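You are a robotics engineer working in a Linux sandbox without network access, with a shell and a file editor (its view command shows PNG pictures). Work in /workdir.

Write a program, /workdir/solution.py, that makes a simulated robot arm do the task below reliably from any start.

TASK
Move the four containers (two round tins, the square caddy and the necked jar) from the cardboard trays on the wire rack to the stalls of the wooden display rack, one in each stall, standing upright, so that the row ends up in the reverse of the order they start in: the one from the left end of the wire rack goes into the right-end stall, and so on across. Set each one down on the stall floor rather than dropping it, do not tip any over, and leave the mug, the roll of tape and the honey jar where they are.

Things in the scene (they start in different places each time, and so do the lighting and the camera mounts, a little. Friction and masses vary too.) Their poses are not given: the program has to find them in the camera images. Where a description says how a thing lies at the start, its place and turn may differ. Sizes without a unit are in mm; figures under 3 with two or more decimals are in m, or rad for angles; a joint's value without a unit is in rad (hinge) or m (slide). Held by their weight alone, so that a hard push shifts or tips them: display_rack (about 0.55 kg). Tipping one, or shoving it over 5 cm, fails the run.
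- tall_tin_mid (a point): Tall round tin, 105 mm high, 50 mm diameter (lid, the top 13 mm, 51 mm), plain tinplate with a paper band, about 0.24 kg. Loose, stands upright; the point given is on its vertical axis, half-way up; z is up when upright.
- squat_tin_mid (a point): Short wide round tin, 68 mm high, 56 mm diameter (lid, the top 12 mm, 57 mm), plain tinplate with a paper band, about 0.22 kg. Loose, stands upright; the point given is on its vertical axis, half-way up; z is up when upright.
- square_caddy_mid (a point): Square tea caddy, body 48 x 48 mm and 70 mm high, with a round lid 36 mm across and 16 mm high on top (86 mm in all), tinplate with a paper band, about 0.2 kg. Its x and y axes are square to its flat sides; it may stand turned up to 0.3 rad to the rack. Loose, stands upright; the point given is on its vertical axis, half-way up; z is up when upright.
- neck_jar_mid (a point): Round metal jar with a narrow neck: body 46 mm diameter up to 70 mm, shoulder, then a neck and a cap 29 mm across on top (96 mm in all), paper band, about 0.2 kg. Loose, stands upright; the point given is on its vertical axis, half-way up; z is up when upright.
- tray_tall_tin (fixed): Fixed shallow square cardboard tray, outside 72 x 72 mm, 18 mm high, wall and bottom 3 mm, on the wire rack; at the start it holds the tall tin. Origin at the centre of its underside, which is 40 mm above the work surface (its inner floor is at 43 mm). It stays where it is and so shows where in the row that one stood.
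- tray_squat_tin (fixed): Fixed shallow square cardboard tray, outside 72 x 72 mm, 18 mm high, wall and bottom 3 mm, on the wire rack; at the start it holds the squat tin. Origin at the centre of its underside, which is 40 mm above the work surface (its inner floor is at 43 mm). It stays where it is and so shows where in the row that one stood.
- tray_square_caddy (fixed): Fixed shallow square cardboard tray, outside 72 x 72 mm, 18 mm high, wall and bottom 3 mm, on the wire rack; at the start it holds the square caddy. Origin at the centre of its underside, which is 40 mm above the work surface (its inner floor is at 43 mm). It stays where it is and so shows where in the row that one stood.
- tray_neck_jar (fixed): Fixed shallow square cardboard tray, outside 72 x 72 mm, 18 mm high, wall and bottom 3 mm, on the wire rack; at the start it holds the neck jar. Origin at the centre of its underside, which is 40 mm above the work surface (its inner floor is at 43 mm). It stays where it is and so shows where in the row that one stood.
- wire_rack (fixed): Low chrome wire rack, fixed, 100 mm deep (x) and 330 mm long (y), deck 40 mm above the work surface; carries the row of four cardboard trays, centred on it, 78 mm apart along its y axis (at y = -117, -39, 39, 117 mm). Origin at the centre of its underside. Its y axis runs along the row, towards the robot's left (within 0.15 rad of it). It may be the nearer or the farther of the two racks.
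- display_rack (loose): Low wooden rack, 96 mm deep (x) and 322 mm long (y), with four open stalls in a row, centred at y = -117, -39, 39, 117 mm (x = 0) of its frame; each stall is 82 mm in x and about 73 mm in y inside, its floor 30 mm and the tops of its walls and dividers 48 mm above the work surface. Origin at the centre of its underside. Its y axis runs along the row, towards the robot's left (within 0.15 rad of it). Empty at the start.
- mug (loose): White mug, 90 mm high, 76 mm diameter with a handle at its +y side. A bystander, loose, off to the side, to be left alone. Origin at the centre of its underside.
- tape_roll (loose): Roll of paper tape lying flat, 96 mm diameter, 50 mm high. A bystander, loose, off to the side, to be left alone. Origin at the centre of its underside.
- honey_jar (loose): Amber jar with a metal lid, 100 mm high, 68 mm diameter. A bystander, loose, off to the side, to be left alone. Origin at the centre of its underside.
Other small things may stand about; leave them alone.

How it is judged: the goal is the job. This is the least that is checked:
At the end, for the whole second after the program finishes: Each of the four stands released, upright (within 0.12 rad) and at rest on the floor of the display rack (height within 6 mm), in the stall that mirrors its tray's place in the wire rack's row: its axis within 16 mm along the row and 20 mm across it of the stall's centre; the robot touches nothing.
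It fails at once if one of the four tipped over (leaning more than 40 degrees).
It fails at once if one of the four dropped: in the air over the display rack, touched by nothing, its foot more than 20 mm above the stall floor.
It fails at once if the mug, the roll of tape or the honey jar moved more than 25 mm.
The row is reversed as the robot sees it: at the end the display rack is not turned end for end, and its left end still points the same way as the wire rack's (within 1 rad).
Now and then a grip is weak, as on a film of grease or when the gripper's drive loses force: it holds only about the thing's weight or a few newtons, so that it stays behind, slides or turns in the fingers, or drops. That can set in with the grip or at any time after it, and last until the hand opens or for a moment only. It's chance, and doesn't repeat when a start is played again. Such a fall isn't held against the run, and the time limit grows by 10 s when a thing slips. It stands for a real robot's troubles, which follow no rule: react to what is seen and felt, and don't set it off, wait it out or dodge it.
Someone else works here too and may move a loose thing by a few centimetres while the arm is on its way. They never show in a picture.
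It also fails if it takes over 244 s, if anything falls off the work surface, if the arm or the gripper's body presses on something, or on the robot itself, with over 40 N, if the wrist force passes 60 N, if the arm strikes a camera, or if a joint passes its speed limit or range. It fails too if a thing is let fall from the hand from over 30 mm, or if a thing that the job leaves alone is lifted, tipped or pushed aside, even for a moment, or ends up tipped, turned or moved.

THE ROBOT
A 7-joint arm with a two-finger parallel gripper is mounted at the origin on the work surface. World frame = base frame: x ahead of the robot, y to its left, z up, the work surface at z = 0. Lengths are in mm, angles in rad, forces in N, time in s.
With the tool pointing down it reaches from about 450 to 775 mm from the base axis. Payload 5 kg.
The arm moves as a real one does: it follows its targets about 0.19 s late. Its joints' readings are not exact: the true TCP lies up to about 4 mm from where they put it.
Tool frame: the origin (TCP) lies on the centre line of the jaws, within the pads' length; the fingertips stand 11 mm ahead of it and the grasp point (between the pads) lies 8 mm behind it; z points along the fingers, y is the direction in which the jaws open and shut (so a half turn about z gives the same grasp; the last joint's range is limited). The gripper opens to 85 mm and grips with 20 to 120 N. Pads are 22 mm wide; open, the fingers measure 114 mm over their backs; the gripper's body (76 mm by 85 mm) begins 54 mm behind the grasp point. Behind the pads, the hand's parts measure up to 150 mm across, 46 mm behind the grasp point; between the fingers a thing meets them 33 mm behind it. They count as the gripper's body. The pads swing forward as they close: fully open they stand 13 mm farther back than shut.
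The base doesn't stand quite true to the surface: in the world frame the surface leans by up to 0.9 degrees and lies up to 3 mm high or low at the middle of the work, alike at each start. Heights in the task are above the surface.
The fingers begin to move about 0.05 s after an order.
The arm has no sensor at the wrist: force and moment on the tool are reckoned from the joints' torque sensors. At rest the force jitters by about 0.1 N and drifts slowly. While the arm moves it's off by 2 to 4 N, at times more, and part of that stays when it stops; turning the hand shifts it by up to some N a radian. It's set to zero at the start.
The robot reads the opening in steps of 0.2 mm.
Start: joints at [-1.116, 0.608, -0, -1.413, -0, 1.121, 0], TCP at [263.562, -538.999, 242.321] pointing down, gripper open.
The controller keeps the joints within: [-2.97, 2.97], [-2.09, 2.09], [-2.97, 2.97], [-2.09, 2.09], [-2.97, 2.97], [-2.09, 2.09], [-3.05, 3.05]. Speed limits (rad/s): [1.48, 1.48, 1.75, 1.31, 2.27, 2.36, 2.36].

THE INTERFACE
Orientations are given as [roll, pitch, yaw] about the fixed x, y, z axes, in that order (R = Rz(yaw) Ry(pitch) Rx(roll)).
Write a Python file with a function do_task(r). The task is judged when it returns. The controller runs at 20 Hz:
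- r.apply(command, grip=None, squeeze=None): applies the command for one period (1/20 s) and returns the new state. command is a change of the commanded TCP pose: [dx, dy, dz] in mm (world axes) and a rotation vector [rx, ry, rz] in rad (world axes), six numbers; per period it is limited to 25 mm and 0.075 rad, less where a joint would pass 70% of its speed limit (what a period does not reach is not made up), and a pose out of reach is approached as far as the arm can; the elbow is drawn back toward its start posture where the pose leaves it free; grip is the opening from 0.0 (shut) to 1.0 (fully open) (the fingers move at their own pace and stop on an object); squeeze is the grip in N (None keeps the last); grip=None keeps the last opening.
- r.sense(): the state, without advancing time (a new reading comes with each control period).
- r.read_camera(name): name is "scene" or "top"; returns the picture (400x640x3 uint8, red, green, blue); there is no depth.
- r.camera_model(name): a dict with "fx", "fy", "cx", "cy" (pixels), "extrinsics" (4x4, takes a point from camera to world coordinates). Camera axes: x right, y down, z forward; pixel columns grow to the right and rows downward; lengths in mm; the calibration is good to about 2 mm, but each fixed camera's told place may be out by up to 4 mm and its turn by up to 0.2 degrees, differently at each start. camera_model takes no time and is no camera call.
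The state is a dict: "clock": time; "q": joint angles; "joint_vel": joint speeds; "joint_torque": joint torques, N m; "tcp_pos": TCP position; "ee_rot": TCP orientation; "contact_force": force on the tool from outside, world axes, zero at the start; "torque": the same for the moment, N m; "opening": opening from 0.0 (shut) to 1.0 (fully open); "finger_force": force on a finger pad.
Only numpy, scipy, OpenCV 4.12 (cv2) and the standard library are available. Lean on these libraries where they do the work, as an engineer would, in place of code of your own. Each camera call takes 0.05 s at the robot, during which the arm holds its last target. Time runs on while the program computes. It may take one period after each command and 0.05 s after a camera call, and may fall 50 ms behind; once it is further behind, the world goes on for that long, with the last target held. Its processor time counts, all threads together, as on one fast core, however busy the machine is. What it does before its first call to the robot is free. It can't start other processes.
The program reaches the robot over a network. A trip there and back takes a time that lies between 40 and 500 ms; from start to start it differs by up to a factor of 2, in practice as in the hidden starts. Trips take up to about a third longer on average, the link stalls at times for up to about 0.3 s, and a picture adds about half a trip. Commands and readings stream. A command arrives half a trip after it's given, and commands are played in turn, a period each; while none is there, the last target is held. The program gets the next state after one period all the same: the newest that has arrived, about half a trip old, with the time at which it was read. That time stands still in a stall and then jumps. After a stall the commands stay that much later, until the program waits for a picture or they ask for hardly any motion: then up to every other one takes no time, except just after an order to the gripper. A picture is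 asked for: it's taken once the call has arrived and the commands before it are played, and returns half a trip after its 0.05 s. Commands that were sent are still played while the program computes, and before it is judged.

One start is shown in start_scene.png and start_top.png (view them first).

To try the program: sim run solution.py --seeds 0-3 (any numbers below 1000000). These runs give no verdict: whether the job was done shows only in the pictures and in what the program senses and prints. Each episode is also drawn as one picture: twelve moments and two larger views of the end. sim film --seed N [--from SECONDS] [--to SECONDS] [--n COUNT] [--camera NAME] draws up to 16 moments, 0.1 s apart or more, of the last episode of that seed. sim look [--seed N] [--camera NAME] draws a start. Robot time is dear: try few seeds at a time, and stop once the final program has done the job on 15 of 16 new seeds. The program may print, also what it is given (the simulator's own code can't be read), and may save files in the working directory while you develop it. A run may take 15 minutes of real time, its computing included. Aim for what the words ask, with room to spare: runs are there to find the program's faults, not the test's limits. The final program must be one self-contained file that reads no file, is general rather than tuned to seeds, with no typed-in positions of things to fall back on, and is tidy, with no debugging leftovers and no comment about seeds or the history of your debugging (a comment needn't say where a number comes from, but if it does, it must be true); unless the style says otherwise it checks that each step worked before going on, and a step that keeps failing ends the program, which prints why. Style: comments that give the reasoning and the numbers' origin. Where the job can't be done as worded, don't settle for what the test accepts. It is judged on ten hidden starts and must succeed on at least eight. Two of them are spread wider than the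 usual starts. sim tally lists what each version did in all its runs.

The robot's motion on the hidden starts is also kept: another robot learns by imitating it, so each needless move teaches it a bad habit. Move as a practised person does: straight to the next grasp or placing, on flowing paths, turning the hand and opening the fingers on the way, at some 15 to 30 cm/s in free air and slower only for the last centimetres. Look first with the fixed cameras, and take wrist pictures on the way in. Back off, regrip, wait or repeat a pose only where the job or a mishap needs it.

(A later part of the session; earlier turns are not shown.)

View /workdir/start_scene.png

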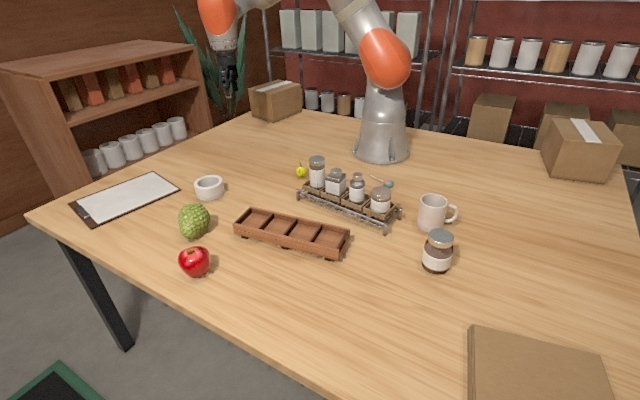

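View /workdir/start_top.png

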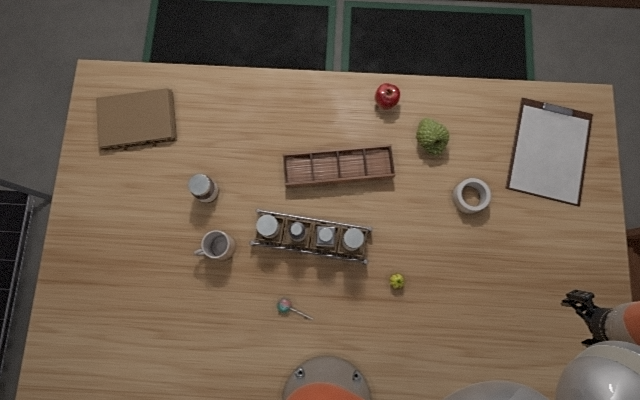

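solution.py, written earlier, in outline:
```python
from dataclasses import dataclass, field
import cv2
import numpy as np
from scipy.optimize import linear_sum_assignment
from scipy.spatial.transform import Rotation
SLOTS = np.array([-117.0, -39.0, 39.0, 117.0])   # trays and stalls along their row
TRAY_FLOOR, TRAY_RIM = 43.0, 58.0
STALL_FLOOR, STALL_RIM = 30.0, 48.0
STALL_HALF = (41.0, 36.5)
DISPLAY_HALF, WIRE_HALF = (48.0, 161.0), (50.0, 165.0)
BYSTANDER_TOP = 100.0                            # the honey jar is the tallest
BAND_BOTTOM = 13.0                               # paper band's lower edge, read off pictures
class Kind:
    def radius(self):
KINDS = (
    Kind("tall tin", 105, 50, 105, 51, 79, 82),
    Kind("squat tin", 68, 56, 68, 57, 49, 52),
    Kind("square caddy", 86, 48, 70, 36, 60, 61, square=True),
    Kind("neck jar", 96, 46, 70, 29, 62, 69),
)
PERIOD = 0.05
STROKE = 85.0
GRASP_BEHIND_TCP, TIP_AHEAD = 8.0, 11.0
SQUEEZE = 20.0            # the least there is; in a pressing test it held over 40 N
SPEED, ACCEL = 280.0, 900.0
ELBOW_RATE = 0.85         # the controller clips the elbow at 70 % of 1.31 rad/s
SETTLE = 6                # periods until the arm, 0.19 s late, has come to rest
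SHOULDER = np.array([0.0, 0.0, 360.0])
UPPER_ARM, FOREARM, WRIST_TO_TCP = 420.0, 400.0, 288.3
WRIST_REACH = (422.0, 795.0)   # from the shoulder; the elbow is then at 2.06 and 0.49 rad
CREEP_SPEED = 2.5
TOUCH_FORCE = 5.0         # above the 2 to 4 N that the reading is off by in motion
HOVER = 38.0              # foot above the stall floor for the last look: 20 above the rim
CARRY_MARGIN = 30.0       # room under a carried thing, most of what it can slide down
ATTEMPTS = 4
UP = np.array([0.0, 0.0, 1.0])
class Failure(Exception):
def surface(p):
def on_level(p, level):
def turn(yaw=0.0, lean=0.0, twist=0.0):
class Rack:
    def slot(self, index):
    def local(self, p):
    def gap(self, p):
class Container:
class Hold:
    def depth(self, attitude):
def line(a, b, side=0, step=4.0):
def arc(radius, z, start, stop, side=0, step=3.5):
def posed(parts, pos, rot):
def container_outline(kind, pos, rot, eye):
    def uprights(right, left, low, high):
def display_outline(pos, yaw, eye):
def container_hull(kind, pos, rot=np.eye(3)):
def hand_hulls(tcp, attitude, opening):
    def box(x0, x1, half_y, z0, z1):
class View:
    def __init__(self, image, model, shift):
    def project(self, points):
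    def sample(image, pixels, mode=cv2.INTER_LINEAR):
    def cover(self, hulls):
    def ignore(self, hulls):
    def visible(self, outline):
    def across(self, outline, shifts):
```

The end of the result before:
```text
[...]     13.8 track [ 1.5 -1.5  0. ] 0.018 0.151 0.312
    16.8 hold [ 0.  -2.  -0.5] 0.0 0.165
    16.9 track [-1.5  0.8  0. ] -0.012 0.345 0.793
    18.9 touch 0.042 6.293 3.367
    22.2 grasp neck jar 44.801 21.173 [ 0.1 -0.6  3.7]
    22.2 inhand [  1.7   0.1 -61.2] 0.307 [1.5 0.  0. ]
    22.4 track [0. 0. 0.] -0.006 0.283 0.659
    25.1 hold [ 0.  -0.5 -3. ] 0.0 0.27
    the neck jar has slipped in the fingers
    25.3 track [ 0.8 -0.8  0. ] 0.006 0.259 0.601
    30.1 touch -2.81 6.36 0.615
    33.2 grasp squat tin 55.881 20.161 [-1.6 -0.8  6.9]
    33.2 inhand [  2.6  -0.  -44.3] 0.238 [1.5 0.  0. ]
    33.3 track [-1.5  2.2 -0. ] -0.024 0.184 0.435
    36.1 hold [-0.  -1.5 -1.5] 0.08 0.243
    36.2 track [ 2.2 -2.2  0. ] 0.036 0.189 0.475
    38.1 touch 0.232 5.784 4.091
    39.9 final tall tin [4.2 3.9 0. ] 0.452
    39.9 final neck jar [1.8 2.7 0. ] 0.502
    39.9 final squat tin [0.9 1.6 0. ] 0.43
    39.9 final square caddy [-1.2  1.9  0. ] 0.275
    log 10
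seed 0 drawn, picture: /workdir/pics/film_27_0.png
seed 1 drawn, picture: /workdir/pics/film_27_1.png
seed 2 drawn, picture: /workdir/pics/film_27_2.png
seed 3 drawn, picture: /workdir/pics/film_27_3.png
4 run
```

```bash
cd /workdir; cat > ov.py <<'E'
import pickle,sys
from solution import *
import solution as S
# collect (view, kind, tcp, attitude, opening, tag) for grasp and hover pictures
def collect(n):
    L=pickle.load(open('logs/l%03d.pkl'%n,'rb'));M=L[0][1];out=[];last=None
    class R:
        def __init__(s): s.c=[e for e in L if e[0]=='c']
        def sense(s): return L[0][2]
        def camera_model(s,c): return M[c]
        def read_camera(s,c): return s.c.pop(0)[2]
    S.DEBUG=lambda *a:None
    J=Job(R());J.survey()
    for e in L:
        if e[0]=='c': last=e
        if e[0]=='n' and e[1][0]=='grasp': kind=[k for k in KINDS if k.name==e[1][1]][0]
        if e[0]=='n' and e[1][0] in('inhand','hold'):
            J.arm.state=last[3];tcp,att=J.arm.measured()
            out.append(dict(v=View(last[2],M['scene'],J.camera_shift['scene']),img=last[2],kind=kind,tcp=tcp,att=att,op=J.arm.opening,tag=e[1][0],note=e[1]))
    return out
if __name__=='__main__':
  rows=[]
  for n in map(int,sys.argv[1:]):
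    ims=[]
    for d in collect(n):
        v=d['v'];k=d['kind']
        if d['tag']=='inhand': off=d['note'][1].copy();tw=0
        else: off=off+d['note'][1];tw=d['note'][2]
        rot=d['att']@turn(twist=tw);foot=d['tcp']+d['att']@(off+UP*k.grasp)-rot@(UP*k.grasp)
        u,w=v.project(foot+UP*55).astype(int);u0,w0=u-20,w-32;s=6
        im=cv2.resize(d['img'][w0:w0+60,u0:u0+40,::-1],None,fx=s,fy=s,interpolation=cv2.INTER_CUBIC)
        for p in v.project(container_outline(k,foot,rot,v.eye)[:,:3]): cv2.circle(im,tuple(np.round((p-[u0,w0]+.5)*s-.5).astype(int)),1,(0,255,0),-1)
        for h in hand_hulls(d['tcp']+d['att'][:,0]*off[0],d['att'],d['op']): cv2.polylines(im,[cv2.convexHull(np.round((v.project(h)-[u0,w0]+.5)*s).astype(np.int32))],True,(255,0,0))
        ims.append(im)
    while len(ims)<8: ims.append(ims[0]*0)
    rows.append(np.hstack(ims[:8]))
  cv2.imwrite('pics/ov.png',np.vstack(rows))
E
python3 ov.py 12 11 9 10
```

View /workdir/pics/ov.png

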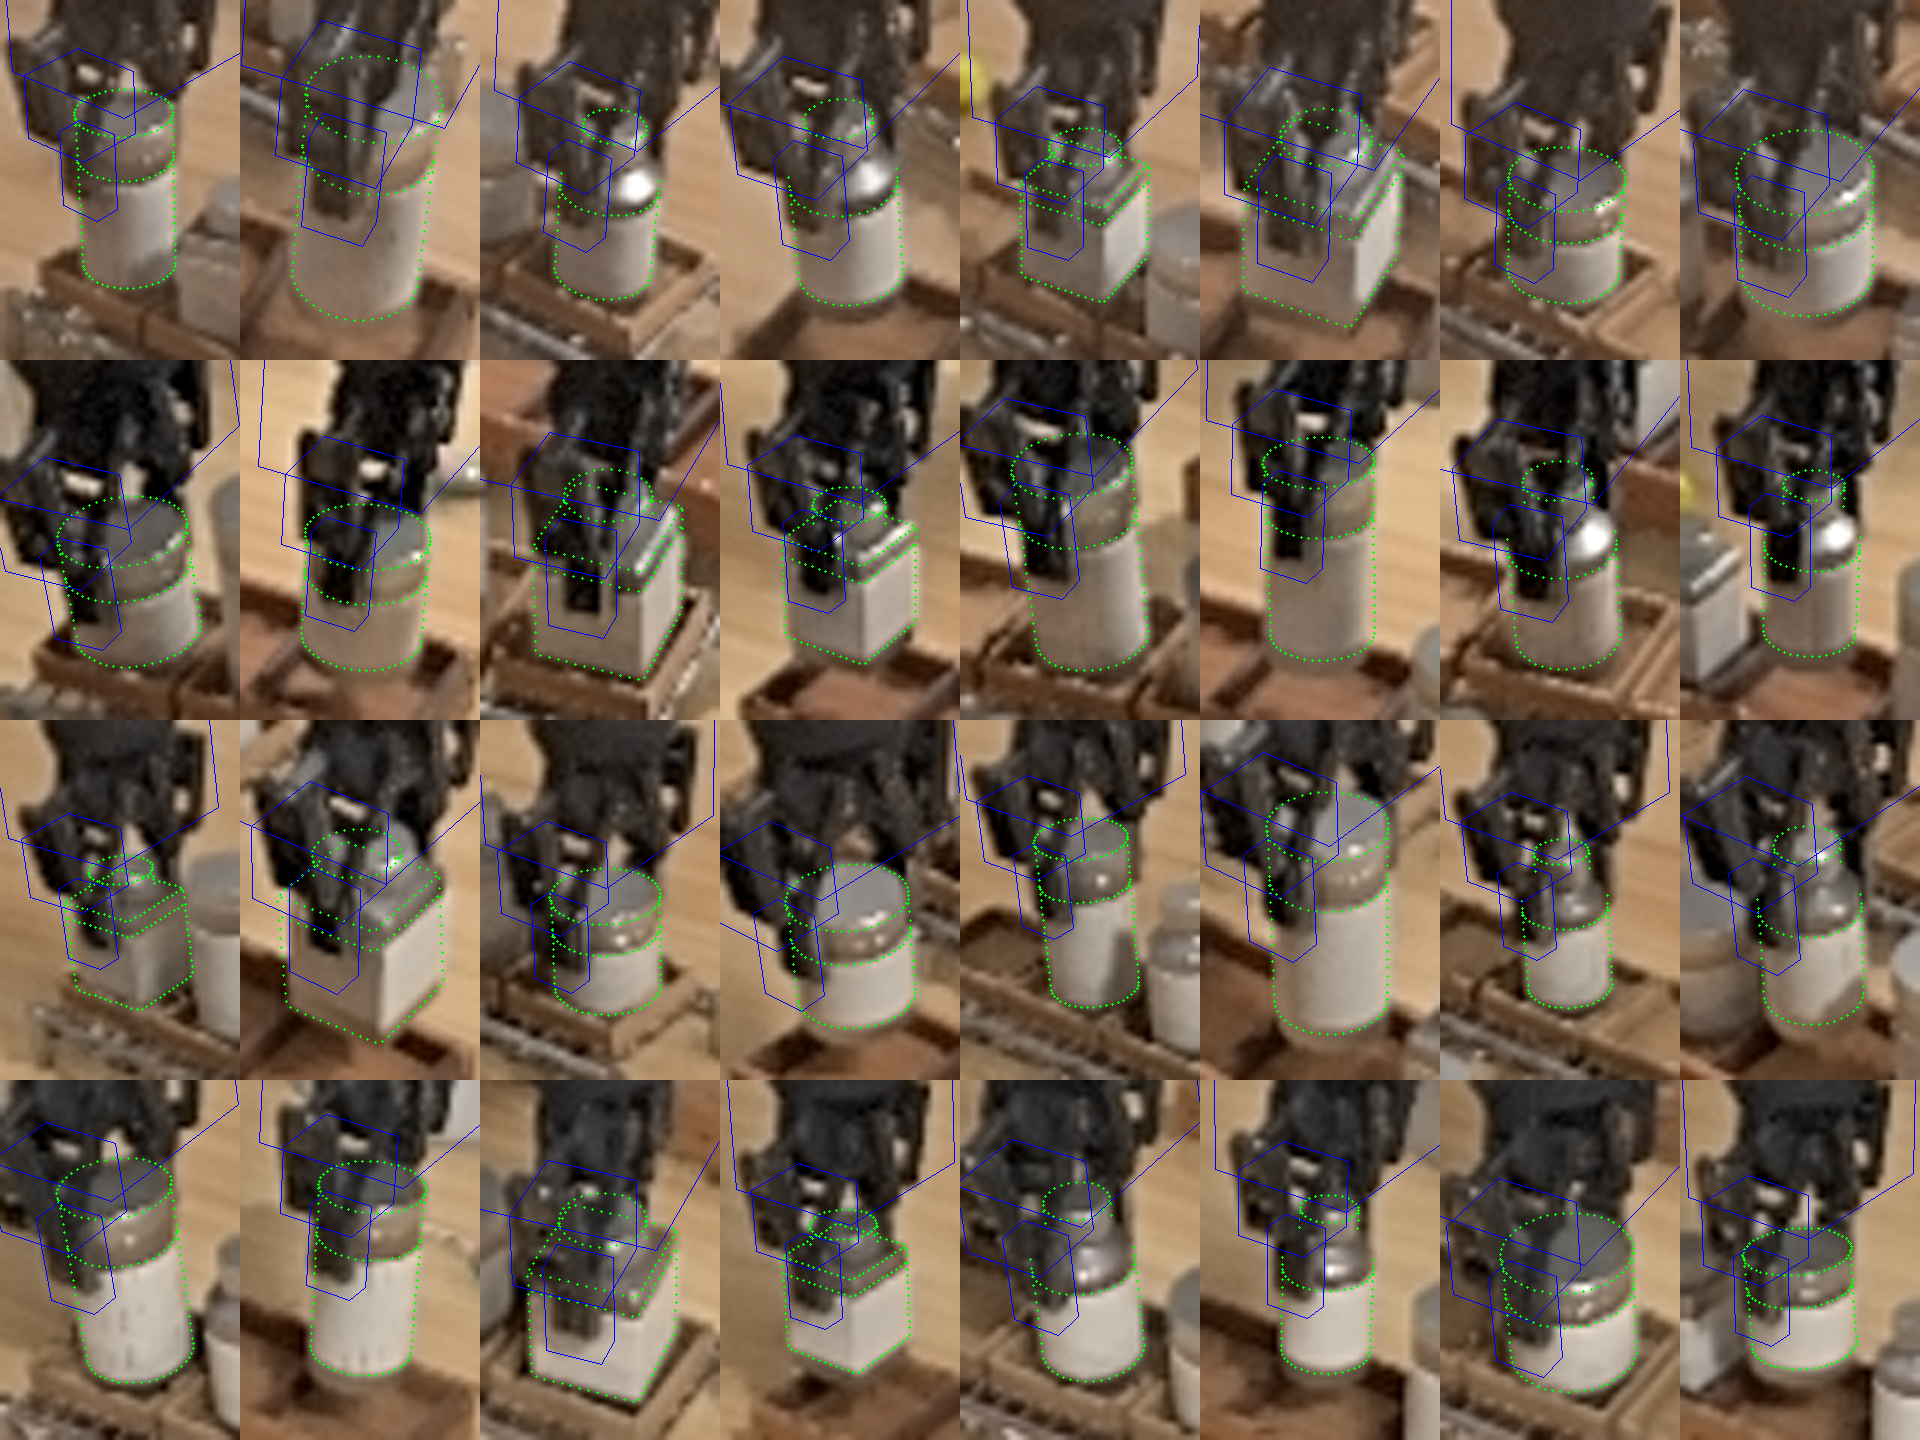

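```bash
cd /workdir; cat > grp.py <<'E'
from ov import *
np.set_printoptions(precision=1,suppress=True,linewidth=200)
zs=np.arange(-6,6.1,.25);res={}
for n in (9,10,11,12):
    D=collect(n);bx=np.median([d['note'][1][0] for d in D if d['tag']=='inhand'])
    for d in D:
        v=d['v'];k=d['kind']
        if d['tag']=='inhand': off=d['note'][1].copy();off[0]=bx
        else: off=off+d['note'][1]*[0,1,0]
        foot=d['tcp']+d['att']@off
        v.ignore(hand_hulls(d['tcp']+d['att'][:,0]*bx,d['att'],d['op'])[:2])
        E=container_outline(k,foot,d['att'],v.eye);z=E[:,2]-foot[2];flat=abs(E[:,5])<.5;r=[]
        for h in (k.height,k.band_top,BAND_BOTTOM):
            sc=v.container_score(E[flat&(abs(z-h)<1.5)],np.outer(zs,UP));r+=[zs[sc.argmax()],sc.max()*10]
        print(n,k.name[:5],d['tag'][:4],d['tcp'][:2],np.array(r))
E
python3 grp.py
```

```text
Traceback (most recent call last):
  File "/workdir/grp.py", line 1, in <module>
    from ov import *
  File "/workdir/ov.py", line 2, in <module>
    from solution import *
  File "/workdir/solution.py", line 13, in <module>
    from scipy.optimize import linear_sum_assignment
  File "scipy/linalg/_cythonized_array_utils.pyx", line 11, in init scipy.linalg._cythonized_array_utils
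  File "/workdir/grp.py", line 2, in <module>
    np.set_printoptions(precision=1,suppress=True,linewidth=200)
    ^^
NameError: name 'np' is not defined
```

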